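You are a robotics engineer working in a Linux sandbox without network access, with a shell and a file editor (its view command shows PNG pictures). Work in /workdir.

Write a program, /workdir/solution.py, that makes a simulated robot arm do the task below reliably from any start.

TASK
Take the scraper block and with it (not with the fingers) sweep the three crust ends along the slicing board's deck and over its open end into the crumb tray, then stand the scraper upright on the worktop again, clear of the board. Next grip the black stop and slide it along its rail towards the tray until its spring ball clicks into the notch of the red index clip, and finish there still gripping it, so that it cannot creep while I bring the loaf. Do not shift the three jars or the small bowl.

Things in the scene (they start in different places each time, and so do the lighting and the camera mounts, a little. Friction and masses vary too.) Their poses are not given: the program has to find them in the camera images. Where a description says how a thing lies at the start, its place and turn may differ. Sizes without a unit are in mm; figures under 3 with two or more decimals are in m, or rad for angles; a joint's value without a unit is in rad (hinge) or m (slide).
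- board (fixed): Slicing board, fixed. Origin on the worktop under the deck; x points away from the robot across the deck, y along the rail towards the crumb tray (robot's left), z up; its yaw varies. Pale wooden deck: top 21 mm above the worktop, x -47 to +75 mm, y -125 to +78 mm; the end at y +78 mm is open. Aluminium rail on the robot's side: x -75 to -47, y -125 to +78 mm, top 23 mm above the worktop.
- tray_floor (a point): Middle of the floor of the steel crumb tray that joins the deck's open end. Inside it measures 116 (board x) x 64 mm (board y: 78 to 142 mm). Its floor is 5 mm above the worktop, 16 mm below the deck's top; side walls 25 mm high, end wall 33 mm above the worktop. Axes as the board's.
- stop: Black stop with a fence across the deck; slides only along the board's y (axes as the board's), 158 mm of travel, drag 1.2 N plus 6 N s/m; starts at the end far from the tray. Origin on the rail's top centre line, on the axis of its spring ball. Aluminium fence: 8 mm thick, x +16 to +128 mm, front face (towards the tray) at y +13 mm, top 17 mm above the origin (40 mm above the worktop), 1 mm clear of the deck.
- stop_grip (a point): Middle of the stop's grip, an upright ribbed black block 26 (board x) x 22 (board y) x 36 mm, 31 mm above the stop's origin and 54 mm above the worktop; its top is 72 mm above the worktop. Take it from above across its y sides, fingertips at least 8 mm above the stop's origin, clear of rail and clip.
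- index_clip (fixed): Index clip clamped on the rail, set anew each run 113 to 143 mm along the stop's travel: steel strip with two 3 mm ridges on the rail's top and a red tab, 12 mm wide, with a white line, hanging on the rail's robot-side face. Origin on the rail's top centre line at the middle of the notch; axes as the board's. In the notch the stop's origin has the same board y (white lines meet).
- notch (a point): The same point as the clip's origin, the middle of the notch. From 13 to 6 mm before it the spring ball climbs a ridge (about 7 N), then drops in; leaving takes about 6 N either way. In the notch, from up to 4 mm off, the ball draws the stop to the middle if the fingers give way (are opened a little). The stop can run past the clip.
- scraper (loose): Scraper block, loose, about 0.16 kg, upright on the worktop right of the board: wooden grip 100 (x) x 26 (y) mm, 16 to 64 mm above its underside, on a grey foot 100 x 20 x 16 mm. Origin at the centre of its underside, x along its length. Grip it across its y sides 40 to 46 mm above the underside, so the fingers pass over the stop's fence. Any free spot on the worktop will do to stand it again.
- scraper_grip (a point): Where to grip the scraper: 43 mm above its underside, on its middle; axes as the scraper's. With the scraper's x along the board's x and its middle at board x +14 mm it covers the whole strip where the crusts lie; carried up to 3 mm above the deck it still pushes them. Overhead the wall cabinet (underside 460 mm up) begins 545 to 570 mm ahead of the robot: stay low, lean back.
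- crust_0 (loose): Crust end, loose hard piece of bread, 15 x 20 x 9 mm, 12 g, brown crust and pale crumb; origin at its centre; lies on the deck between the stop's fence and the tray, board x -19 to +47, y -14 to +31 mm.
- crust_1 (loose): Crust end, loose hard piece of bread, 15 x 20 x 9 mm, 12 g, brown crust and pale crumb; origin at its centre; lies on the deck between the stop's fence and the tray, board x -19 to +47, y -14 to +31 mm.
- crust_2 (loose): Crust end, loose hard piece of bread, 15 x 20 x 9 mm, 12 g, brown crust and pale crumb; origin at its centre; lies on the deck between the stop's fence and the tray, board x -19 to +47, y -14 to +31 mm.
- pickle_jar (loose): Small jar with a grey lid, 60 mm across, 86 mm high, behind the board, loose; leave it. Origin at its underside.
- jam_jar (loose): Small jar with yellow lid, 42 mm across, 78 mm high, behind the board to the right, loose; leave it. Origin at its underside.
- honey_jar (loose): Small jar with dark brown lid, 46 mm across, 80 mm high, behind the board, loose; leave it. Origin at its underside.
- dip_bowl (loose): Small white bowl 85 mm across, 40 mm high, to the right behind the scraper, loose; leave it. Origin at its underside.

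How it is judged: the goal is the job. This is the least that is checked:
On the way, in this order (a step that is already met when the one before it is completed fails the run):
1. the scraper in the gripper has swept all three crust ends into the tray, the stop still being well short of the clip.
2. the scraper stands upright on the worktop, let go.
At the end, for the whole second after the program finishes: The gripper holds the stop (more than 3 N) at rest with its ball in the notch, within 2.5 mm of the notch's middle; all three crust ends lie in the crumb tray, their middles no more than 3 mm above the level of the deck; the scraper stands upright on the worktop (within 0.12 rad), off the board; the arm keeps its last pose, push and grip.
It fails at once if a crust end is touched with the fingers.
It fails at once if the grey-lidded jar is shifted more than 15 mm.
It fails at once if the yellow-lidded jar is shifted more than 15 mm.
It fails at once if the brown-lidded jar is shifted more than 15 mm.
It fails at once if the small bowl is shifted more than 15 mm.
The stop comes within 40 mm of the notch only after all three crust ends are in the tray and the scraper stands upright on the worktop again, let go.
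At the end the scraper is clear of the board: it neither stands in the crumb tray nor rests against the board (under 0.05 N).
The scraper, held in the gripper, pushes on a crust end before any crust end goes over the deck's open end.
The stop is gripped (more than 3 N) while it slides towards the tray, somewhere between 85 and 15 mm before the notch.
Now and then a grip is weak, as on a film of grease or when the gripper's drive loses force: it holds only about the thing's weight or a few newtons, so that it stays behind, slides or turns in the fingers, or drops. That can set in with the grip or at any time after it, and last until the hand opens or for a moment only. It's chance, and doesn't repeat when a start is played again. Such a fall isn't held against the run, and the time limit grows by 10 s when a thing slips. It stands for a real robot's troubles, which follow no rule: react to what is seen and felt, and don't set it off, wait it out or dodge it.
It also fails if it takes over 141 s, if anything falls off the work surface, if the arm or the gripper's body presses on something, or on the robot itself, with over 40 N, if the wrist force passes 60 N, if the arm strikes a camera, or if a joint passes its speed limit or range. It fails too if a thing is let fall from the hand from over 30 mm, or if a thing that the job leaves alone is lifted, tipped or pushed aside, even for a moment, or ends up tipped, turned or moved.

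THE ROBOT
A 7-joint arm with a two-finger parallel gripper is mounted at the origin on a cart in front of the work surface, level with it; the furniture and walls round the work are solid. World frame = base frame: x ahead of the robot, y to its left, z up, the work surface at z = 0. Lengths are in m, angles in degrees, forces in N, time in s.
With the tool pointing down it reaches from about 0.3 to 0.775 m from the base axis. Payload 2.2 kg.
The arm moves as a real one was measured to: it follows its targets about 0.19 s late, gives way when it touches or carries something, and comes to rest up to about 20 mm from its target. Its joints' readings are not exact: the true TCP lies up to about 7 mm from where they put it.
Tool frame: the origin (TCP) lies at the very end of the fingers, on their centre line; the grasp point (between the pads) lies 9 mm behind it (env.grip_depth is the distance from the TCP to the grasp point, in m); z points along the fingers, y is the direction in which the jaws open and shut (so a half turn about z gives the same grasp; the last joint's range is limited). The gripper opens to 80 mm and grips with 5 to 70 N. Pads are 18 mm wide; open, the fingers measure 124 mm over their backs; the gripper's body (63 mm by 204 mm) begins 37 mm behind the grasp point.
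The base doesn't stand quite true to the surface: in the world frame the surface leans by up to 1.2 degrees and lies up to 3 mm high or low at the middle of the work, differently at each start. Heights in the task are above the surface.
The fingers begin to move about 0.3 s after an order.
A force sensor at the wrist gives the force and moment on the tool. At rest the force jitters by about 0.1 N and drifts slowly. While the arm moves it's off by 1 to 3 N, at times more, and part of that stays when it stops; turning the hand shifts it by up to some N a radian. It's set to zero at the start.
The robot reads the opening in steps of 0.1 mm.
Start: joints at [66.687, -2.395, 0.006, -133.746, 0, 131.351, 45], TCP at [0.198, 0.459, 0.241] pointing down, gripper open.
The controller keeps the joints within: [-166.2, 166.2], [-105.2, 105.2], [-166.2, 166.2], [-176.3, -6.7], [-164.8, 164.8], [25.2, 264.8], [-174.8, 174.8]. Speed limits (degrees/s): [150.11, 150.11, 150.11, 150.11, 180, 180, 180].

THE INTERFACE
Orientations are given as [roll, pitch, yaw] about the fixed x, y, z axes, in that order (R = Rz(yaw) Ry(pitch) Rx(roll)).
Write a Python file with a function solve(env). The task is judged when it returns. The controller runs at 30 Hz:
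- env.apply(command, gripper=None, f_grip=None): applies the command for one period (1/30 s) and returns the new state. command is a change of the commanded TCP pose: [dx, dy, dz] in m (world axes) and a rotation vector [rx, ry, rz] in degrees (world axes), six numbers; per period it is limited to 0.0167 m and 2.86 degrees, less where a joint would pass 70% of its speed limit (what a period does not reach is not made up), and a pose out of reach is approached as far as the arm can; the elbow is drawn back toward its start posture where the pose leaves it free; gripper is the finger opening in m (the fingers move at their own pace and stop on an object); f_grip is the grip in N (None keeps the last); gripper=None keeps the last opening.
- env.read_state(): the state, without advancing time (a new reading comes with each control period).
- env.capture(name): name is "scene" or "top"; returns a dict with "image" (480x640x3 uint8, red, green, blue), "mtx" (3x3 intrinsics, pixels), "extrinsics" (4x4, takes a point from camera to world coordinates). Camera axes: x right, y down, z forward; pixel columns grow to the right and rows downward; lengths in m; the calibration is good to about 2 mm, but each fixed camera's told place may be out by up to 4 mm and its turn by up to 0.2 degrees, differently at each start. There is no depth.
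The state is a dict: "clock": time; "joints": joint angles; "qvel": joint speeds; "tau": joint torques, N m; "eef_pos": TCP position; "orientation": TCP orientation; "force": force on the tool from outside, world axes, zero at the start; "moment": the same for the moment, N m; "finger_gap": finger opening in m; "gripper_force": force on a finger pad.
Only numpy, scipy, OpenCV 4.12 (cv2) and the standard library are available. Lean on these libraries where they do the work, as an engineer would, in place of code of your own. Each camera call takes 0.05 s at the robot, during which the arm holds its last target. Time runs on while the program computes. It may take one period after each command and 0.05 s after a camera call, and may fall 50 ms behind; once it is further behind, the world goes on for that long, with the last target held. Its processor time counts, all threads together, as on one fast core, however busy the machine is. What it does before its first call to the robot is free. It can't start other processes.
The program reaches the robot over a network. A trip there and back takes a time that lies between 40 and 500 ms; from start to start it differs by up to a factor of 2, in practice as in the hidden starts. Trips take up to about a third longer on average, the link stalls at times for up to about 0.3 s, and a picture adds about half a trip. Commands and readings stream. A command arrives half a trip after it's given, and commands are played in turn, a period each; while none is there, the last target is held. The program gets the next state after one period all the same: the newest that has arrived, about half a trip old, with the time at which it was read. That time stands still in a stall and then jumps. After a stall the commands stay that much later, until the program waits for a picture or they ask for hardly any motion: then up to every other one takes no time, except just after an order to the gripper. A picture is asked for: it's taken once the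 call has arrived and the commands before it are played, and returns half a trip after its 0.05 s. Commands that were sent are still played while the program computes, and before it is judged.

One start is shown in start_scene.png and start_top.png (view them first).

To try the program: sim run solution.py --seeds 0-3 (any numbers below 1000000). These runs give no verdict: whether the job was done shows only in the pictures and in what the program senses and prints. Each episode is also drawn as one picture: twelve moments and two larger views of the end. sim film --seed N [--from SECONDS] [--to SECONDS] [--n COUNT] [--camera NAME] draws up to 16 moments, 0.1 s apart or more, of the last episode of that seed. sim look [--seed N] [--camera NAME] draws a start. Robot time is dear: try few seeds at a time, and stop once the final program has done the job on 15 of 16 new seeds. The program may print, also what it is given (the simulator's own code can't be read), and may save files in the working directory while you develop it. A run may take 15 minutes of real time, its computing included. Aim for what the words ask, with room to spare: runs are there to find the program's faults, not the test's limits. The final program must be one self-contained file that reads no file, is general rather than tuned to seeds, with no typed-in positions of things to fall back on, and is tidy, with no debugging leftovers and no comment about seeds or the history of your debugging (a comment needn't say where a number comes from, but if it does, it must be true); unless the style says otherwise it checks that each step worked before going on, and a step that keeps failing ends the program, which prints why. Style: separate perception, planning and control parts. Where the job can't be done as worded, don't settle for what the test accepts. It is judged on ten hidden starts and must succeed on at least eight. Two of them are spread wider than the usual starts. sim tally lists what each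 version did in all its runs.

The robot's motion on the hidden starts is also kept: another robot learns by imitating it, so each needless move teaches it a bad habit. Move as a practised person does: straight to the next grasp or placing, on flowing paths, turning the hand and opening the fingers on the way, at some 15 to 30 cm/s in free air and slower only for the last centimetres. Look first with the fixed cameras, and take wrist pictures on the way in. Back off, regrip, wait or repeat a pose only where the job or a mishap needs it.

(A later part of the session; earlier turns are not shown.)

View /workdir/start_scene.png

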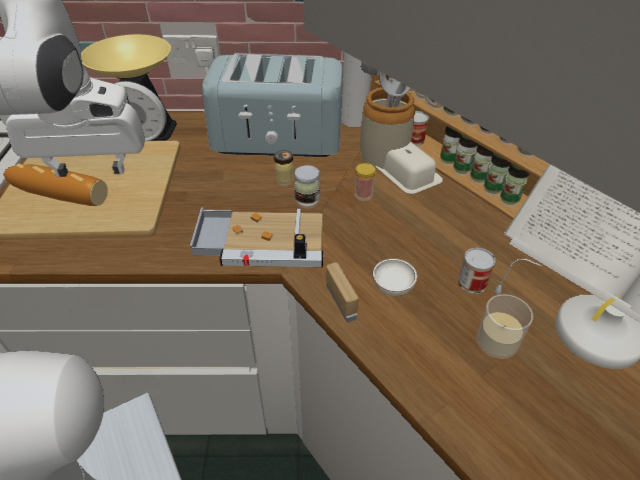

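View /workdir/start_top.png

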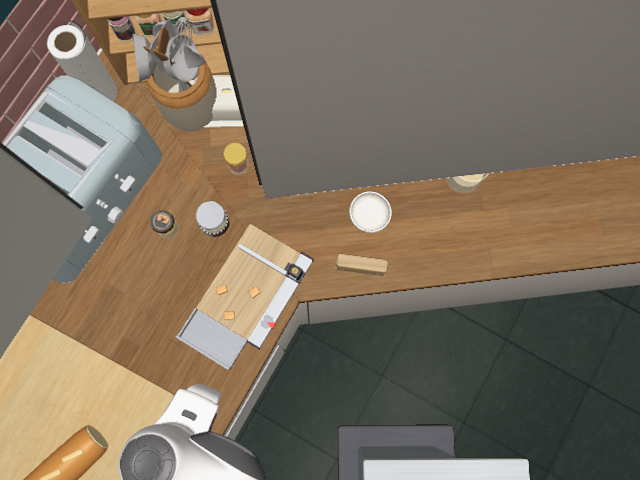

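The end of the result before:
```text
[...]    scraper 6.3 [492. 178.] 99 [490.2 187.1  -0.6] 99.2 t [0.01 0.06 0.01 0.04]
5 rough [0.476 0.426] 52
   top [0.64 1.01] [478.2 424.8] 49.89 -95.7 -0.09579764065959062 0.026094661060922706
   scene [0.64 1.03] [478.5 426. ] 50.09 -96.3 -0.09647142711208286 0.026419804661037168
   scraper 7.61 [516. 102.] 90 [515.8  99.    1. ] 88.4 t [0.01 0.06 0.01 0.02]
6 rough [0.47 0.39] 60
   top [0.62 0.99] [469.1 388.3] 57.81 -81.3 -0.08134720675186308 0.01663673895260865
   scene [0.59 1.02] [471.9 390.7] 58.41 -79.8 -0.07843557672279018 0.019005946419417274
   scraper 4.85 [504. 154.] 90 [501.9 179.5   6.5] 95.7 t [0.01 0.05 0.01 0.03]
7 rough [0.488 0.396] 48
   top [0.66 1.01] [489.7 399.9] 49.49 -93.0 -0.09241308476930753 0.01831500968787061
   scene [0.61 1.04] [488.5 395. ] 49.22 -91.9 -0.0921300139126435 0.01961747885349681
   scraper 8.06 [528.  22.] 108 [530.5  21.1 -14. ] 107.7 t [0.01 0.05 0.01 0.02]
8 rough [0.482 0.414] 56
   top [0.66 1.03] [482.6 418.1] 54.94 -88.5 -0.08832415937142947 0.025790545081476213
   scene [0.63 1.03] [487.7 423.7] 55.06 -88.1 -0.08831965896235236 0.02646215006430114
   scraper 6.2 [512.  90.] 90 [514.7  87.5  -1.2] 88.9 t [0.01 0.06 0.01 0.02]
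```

```bash
cd /workdir/dev; cat > logwrap.py <<'E'

# ---- development logging ----
import pickle, os, traceback, time
class _Log:
    def __init__(s, env): s.e=env; s.rows=[]; s.shots=[]; s.grip_depth=env.grip_depth
    def apply(s, c, gripper=None, f_grip=None):
        st=s.e.apply(c, gripper=gripper, f_grip=f_grip)
        a=_ARM[0] if _ARM else None
        s.rows.append(dict(st, cmd=np.array(c,float), g=gripper, f=f_grip, ref=None if a is None else np.array(a.goal)))
        return st
    def read_state(s): return s.e.read_state()
    def capture(s, n):
        c=s.e.capture(n); s.shots.append(dict(c, name=n, row=len(s.rows), state=s.e.read_state())); return c
_ARM=[]
_solve=solve
def solve(env):
    L=_Log(env); s0=env.read_state()
    if "Arm" in globals():
        i0=Arm.__init__
        def init(self,*a,**k): i0(self,*a,**k); _ARM.append(self)
        Arm.__init__=init
    try: _solve(L)
    except Exception: print(traceback.format_exc())
    name="/workdir/data/r%08x.pkl"%(hash(tuple(np.round(L.shots[0]["extrinsics"].ravel(),5)))&0xffffffff)
    pickle.dump(dict(rows=L.rows, shots=L.shots, s0=s0), open(name,"wb")); print("LOG",name)
E
cat > ident_body.py <<'E'
from scipy.ndimage import convolve1d
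def plan_path(start, legs, blend=0.4):
    pts=[np.array(start,float)]; t=[0.0]
    for p,v in legs:
        p=np.array(p,float); t.append(t[-1]+max(np.linalg.norm(p[:3]-pts[-1][:3])/v,abs(p[3]-pts[-1][3])/1.0,1e-3)); pts.append(p)
    h=round(blend/DT/2); ts=np.arange(-h,np.ceil(t[-1]/DT)+h+1)*DT
    raw=np.column_stack([np.interp(ts,t,c) for c in np.array(pts).T]); w=np.hanning(2*h+3)[1:-1]
    return convolve1d(raw,w/w.sum(),axis=0,mode="nearest")
def solve(env):
    V={c:View(env.capture(c)) for c in ("top","scene")}
    B=find_board_roughly(V["top"]); v=V["top"]
    v.set_levels(*measure_levels(v,B))
    p=fit_model([v],lambda p:board_model(pose(p[0],p[1],0,p[2]),p[3]),[*B[:2,3],yaw_of(B),-0.09],[MM,MM,0.01,MM],[.02,.02,.1,.02])
    B=pose(p[0],p[1],0,p[2])
    S,_=find_scraper_roughly(v,B)
    q=fit_model([v],lambda p:placed(SCRAPER_PARTS,pose(p[0],p[1],0,p[2])),[*S[:2,3],yaw_of(S)],[MM,MM,.02],[.02,.02,.2],masks=[without_clutter(v)])
    print(p,q)
    s=env.read_state(); cur=np.array([*s["eef_pos"],np.radians(s["orientation"][2])])
    def go(legs,g=None,f=None):
        nonlocal cur,s
        for x in plan_path(cur,legs):
            d=x-cur; cur=x; s=env.apply([*d[:3],0,0,np.degrees(d[3])],gripper=g,f_grip=f)
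    def hold(t,g=None,f=None):
        nonlocal s
        for _ in range(round(t/DT)): s=env.apply([0]*6,gripper=g,f_grip=f)
    def err(): return cur-np.array([*s["eef_pos"],np.radians(s["orientation"][2])])
    go([([q[0]-0.03,q[1]+0.03,0.13,q[2]],0.25),([q[0],q[1],0.10,q[2]],0.15)],g=0.06); hold(2); print("err",err())
    base=cur.copy()
    for d in ([.01,0,0,0],[-.01,0,0,0],[0,.01,0,0],[0,-.01,0,0],[0,0,.01,0],[0,0,-.01,0]):
        go([(cur+d,0.05)]); hold(0.8); print("err",err())
    e=err(); go([(base+e,0.05)]); hold(1); e=err()
    go([(np.array([q[0],q[1],0.036,q[2]])+e,0.08)]); hold(1); print("err",err(),s["eef_pos"])
    env.capture("scene"); env.capture("top")
    hold(1.5,g=0.0,f=40)
    env.capture("scene")
    base=cur.copy()
    go([(base-[0,0,0.008,0],0.005)]); hold(1); go([(base,0.01)]); hold(0.5)
    go([(base+[0,0,0.04,0],0.1)]); hold(1); env.capture("scene"); go([(base,0.02)]); hold(1)
    hold(1,g=0.06); go([(base+[0,0,0.07,0],0.1)])
    a=transform(B,[RAIL_X,p[3],0.11]); go([([*a,p[2]],0.25)]); hold(1.5); print("err",err()); env.capture("scene")
    e=err(); a=transform(B,[RAIL_X,p[3],0.047]); go([(cur+e,0.05)]); hold(0.7); e=err(); go([([*a,p[2]]+e,0.08)]); hold(1);print("err",err()); env.capture("scene")
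    hold(1.5,g=0.0,f=40); env.capture("scene")
    n=find_notch(v,B); ey=np.array([*B[:3,1],0]); base=cur.copy()
    go([(base+ey*(n-p[3]-0.03),0.08),(base+ey*(n-p[3]+0.005),0.012)]); hold(1.5); env.capture("scene"); env.capture("top")
    hold(1.2,g=0.03); env.capture("scene"); hold(1.2,g=0.0); env.capture("scene")
E
cat per.py ident_body.py logwrap.py > ident.py; cd ..; sim run dev/ident.py --seeds 0
```

```text
seed 0: ran (58.93 s, 0.07 s of it while the program computed)
  peaks (forces smoothed over 0.04 s; joint_speed as a share of its limit): {'wrist_N': 12.61, 'joint_speed': 0.32}
  printed:
    [ 0.48489448  0.41729724  0.85004291 -0.08624401] [0.52518886 0.01153229 1.43230148]
    err [ 0.00547074 -0.00075659  0.00234815 -0.00589841]
    err [ 0.00586382 -0.0004985  -0.00080572 -0.01312602]
    err [-0.00203017 -0.00046971  0.00184524 -0.01295259]
    err [-0.00156586 -0.0001186   0.00217174 -0.01263082]
    err [-0.00185494 -0.00017245  0.00221521  0.00188686]
    err [-0.00378416 -0.00103182  0.00780993 -0.00245456]
    err [-0.00085107 -0.00082038 -0.00061882 -0.00363374]
    err [ 0.00561612  0.00011268 -0.0001091  -0.00906675] [0.51876524 0.01072778 0.03550636]
    err [ 0.00269484 -0.00041367  0.00214709 -0.0157112 ]
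    err [ 0.00497296  0.00323668  0.00076035 -0.01834516]
    LOG /workdir/data/r664c7d1e.pkl
seed 0 drawn, picture: /workdir/pics/film_10_0.png
1 run
```

```bash
cd /workdir/dev; python3 -c "import matplotlib; print(matplotlib.__version__)"; cat > plot.py <<'E'
import pickle,sys,numpy as np,cv2
from scipy.spatial.transform import Rotation as R
def load(f):
    L=pickle.load(open(f,'rb')); r=L['rows']; A=lambda k:np.array([x[k] for x in r])
    D=dict(t=A('clock'),p=A('eef_pos'),F=A('force'),M=A('moment'),gap=A('finger_gap'),gf=A('gripper_force'),q=A('joints'),o=A('orientation'),cmd=A('cmd'),tau=A('tau'),qv=A('qvel'))
    D['c']=L['s0']['eef_pos']+np.cumsum(D['cmd'][:,:3],0)
    rot=R.from_euler('xyz',L['s0']['orientation'],degrees=True); e=[]
    for c,o in zip(D['cmd'],D['o']):
        rot=R.from_rotvec(c[3:],degrees=True)*rot; e.append((rot*R.from_euler('xyz',o,degrees=True).inv()).as_rotvec(degrees=True))
    D['eo']=np.array(e); D['L']=L; return D
def plot(panels,x,out,W=1700,H=230,marks=()):
    ims=[]; cols=[(0,0,220),(0,150,0),(220,0,0),(0,160,200),(200,0,200),(160,160,0),(0,0,0)]
    for name,Y,*lim in panels:
        Y=np.array(Y).reshape(len(x),-1); im=np.full((H,W,3),255,np.uint8); lo,hi=lim if lim else (Y.min(),Y.max()+1e-6)
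        X=lambda v:50+(v-x.min())/(x.max()-x.min())*(W-60); Z=lambda v:H-15-(v-lo)/(hi-lo)*(H-25)
        def ticks(a,b,n):
            s=10**np.floor(np.log10((b-a)/n)); s*=next(m for m in(1,2,5,10) if (b-a)/s/m<=n); return np.arange(np.ceil(a/s)*s,b,s)
        for v in ticks(lo,hi,9): cv2.line(im,(50,int(Z(v))),(W,int(Z(v))),(220,)*3); cv2.putText(im,f"{v:.4g}",(0,int(Z(v))+4),0,0.4,(0,0,0))
        for v in ticks(x.min(),x.max(),30): cv2.line(im,(int(X(v)),0),(int(X(v)),H-15),(220,)*3); cv2.putText(im,f"{v:.4g}",(int(X(v))-8,H-3),0,0.4,(0,0,0))
        for m in marks: cv2.line(im,(int(X(m)),0),(int(X(m)),H-15),(0,200,255))
        for y,c in zip(Y.T,cols): cv2.polylines(im,[np.int32(np.c_[X(x),Z(y)]*16)],False,c,1,cv2.LINE_AA,4)
        cv2.putText(im,name,(60,15),0,0.5,(0,0,0)); ims.append(im)
    cv2.imwrite(out,np.vstack(ims))
if __name__=="__main__":
    D=load(sys.argv[1]); n=np.arange(len(D['t']))/30
    a,b=(float(v) for v in sys.argv[2:4]) if len(sys.argv)>2 else (0,999); k=(n>=a)&(n<=b)
    P=[("pos",D['p']*1e3),("cmd-pos",(D['c']-D['p'])*1e3,-20,20),("ori err",D['eo'],-3,3),("F",D['F']),("M",D['M']),("gap, gf",np.c_[D['gap']*1e3,D['gf']]),("clock-n",D['t']-n)]
    plot([(p[0],p[1][k],*p[2:]) for p in P],n[k],"/workdir/pics/p.png",marks=[s['row']/30 for s in D['L']['shots']])
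E
python3 plot.py ../data/r664c7d1e.pkl
```

View /workdir/pics/p.png

View /workdir/pics/film_10_0.png

```text
Traceback (most recent call last):
  File "<string>", line 1, in <module>
    import matplotlib; print(matplotlib.__version__)
    ^^^^^^^^^^^^^^^^^
ModuleNotFoundError: No module named 'matplotlib'
```

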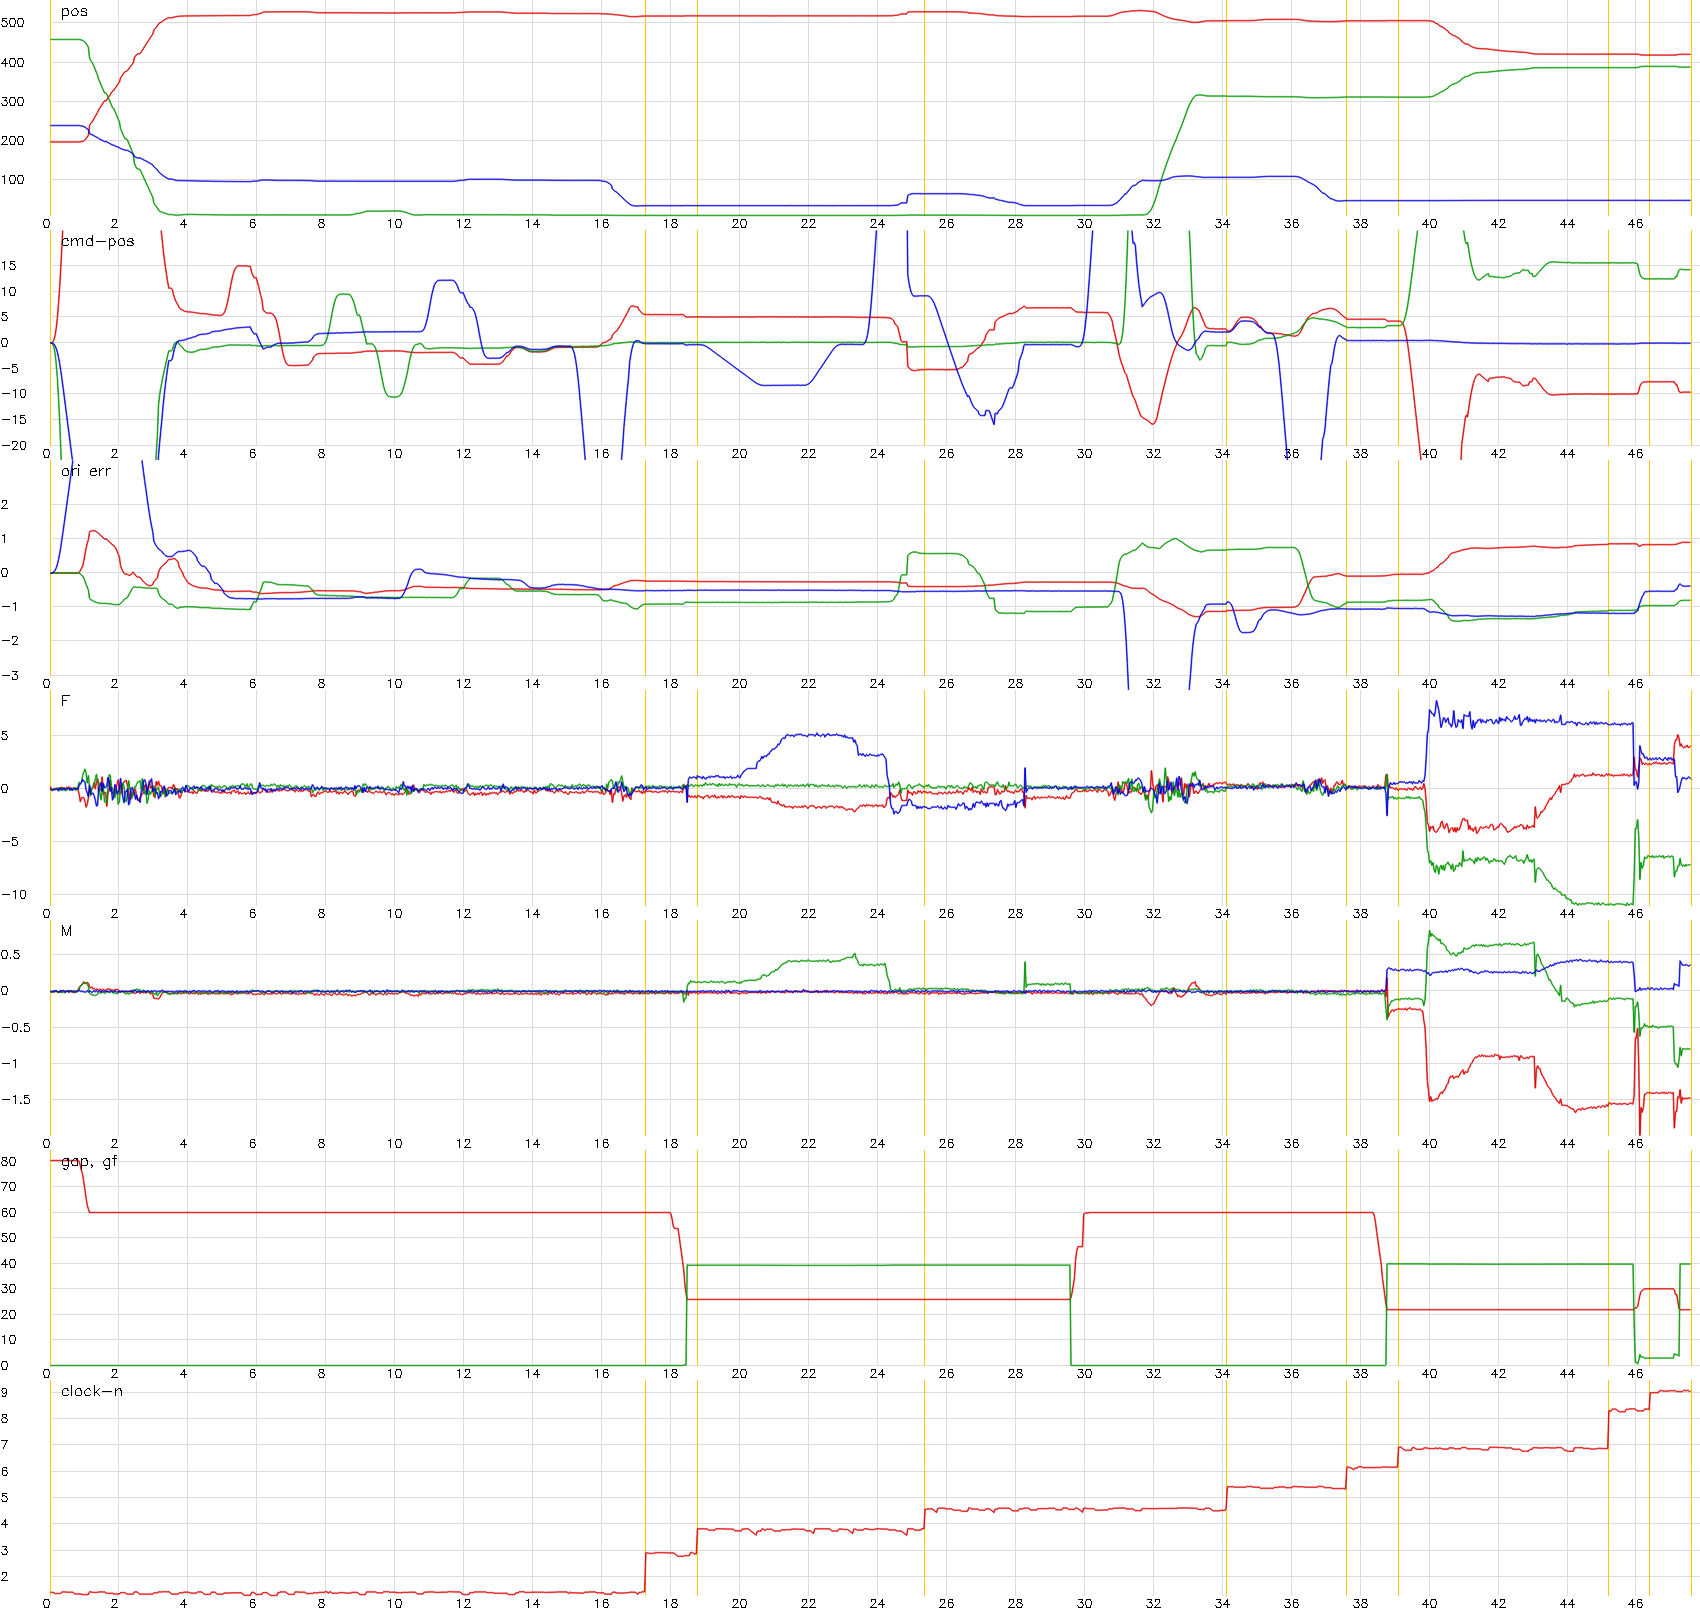

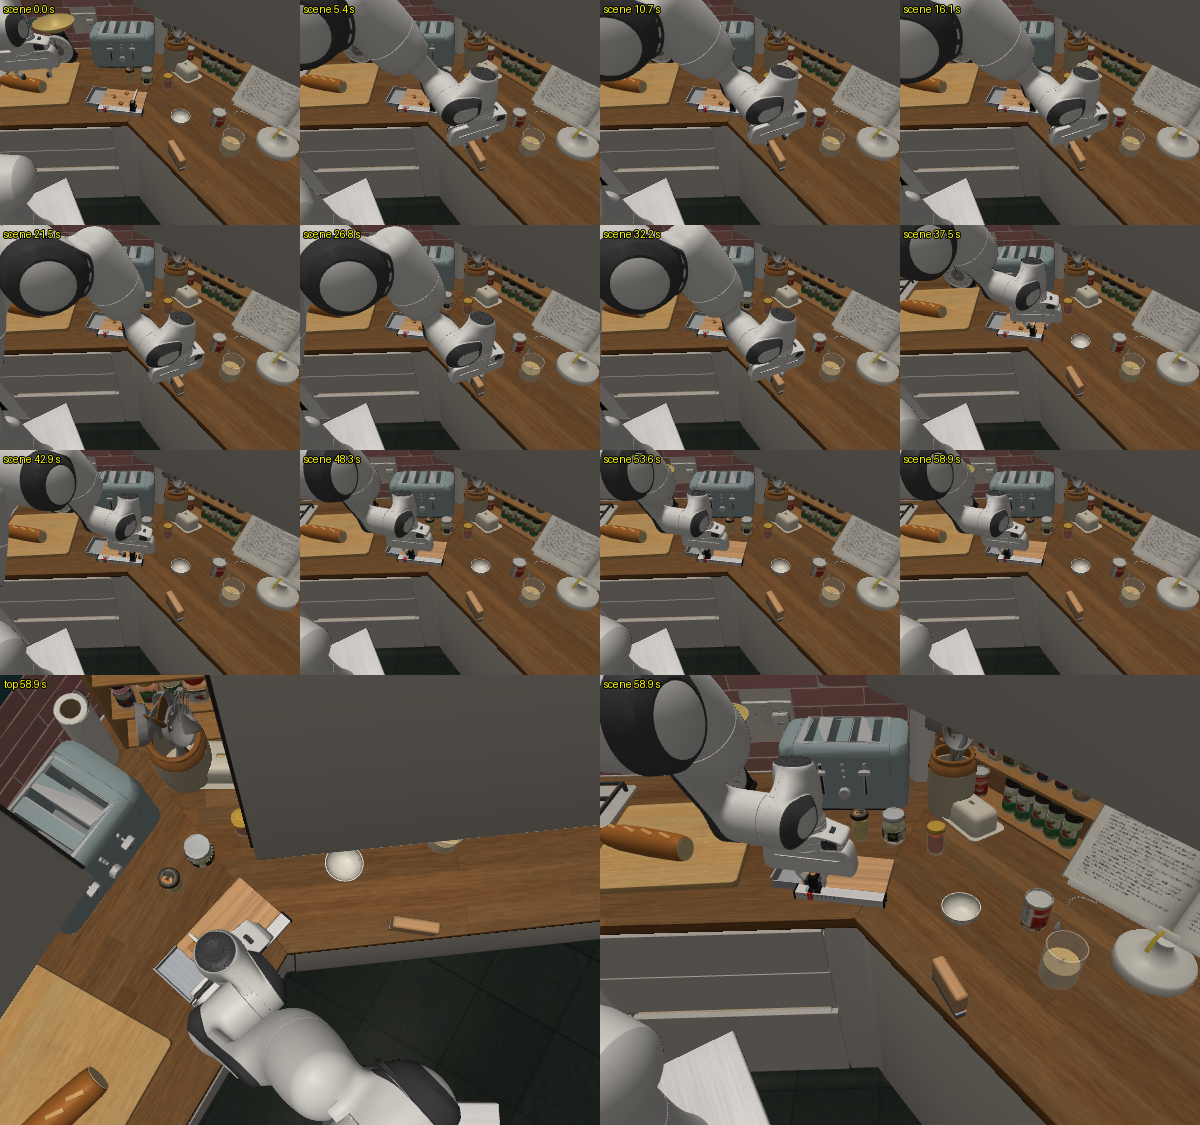

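```bash
cd /workdir/dev; cat > kin.py <<'E'
import numpy as np
from scipy.spatial.transform import Rotation as R
DH=[(0,.333,0),(0,0,-90),(0,.316,90),(.0825,0,90),(-.0825,.384,-90),(0,0,90),(.088,0,90)]
def fk(q,tool=0.107+0.1034+0.0088):
    T=np.eye(4); ax=[];o=[]
    for (a,d,al),t in zip(DH,q):
        ca,sa,c,s=np.cos(np.radians(al)),np.sin(np.radians(al)),np.cos(t),np.sin(t)
        T=T@np.array([[c,-s,0,a],[s*ca,c*ca,-sa,-d*sa],[s*sa,c*sa,ca,d*ca],[0,0,0,1]]); ax.append(T[:3,2]);o.append(T[:3,3])
    p=T[:3,3]+tool*T[:3,2]; ax=np.array(ax)
    return p,T[:3,:3]@R.from_euler('z',-45,degrees=True).as_matrix(),np.vstack([np.cross(ax,p-np.array(o)).T,ax.T])
E
cat > a1.py <<'E'
from plot import *; from kin import *
np.set_printoptions(precision=3,suppress=True,linewidth=170)
D=load("../data/r664c7d1e.pkl"); q=np.radians(D['q'])
for i in (0,300,1300): p,Rm,J=fk(q[i]); print(p-D['p'][i],R.from_matrix(Rm).as_euler('xyz',degrees=True)-D['o'][i], D['q'][i])
eq=[]
for i in range(len(q)):
    J=fk(q[i])[2]; eq.append(np.linalg.pinv(J)@np.r_[D['c'][i]-D['p'][i],np.radians(D['eo'][i])])
eq=np.degrees(eq); n=np.arange(len(q))/30; k=(n>3.3)&(n<31)
plot([("eq",eq[k],-2,2),("q",(D['q']-D['q'][140])[k],-3,3),("tau",(D['tau']-D['tau'][140])[k],-4,4),("qv",D['qv'][k],-5,5)],n[k],"../pics/p.png",H=380)
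S=D['L']['shots']
t=[]
for s in S[2:]:
    if s['name']=='scene': t.append(cv2.resize(s['image'][170:290,150:330,::-1] if s['row']>900 else s['image'][270:390,300:480,::-1],None,fx=3,fy=3,interpolation=cv2.INTER_CUBIC))
cv2.imwrite("../pics/z1.png",np.vstack([np.hstack(t[i:i+3]) for i in (0,3,6)]))
E
python3 a1.py
```

View /workdir/pics/p.png

View /workdir/pics/z1.png

```text
[ 0. -0. -0.] [0. 0. 0.] [  66.689   -2.212    0.008 -133.709   -0.     131.352   44.999]
[ 0. -0.  0.] [-0. -0.  0.] [   4.68    18.127   -2.233 -131.516    2.121  148.89   -37.083]
[ 0. -0.  0.] [ 0. -0.  0.] [  41.88    30.202    0.59  -120.364   -0.015  148.941   38.558]
```

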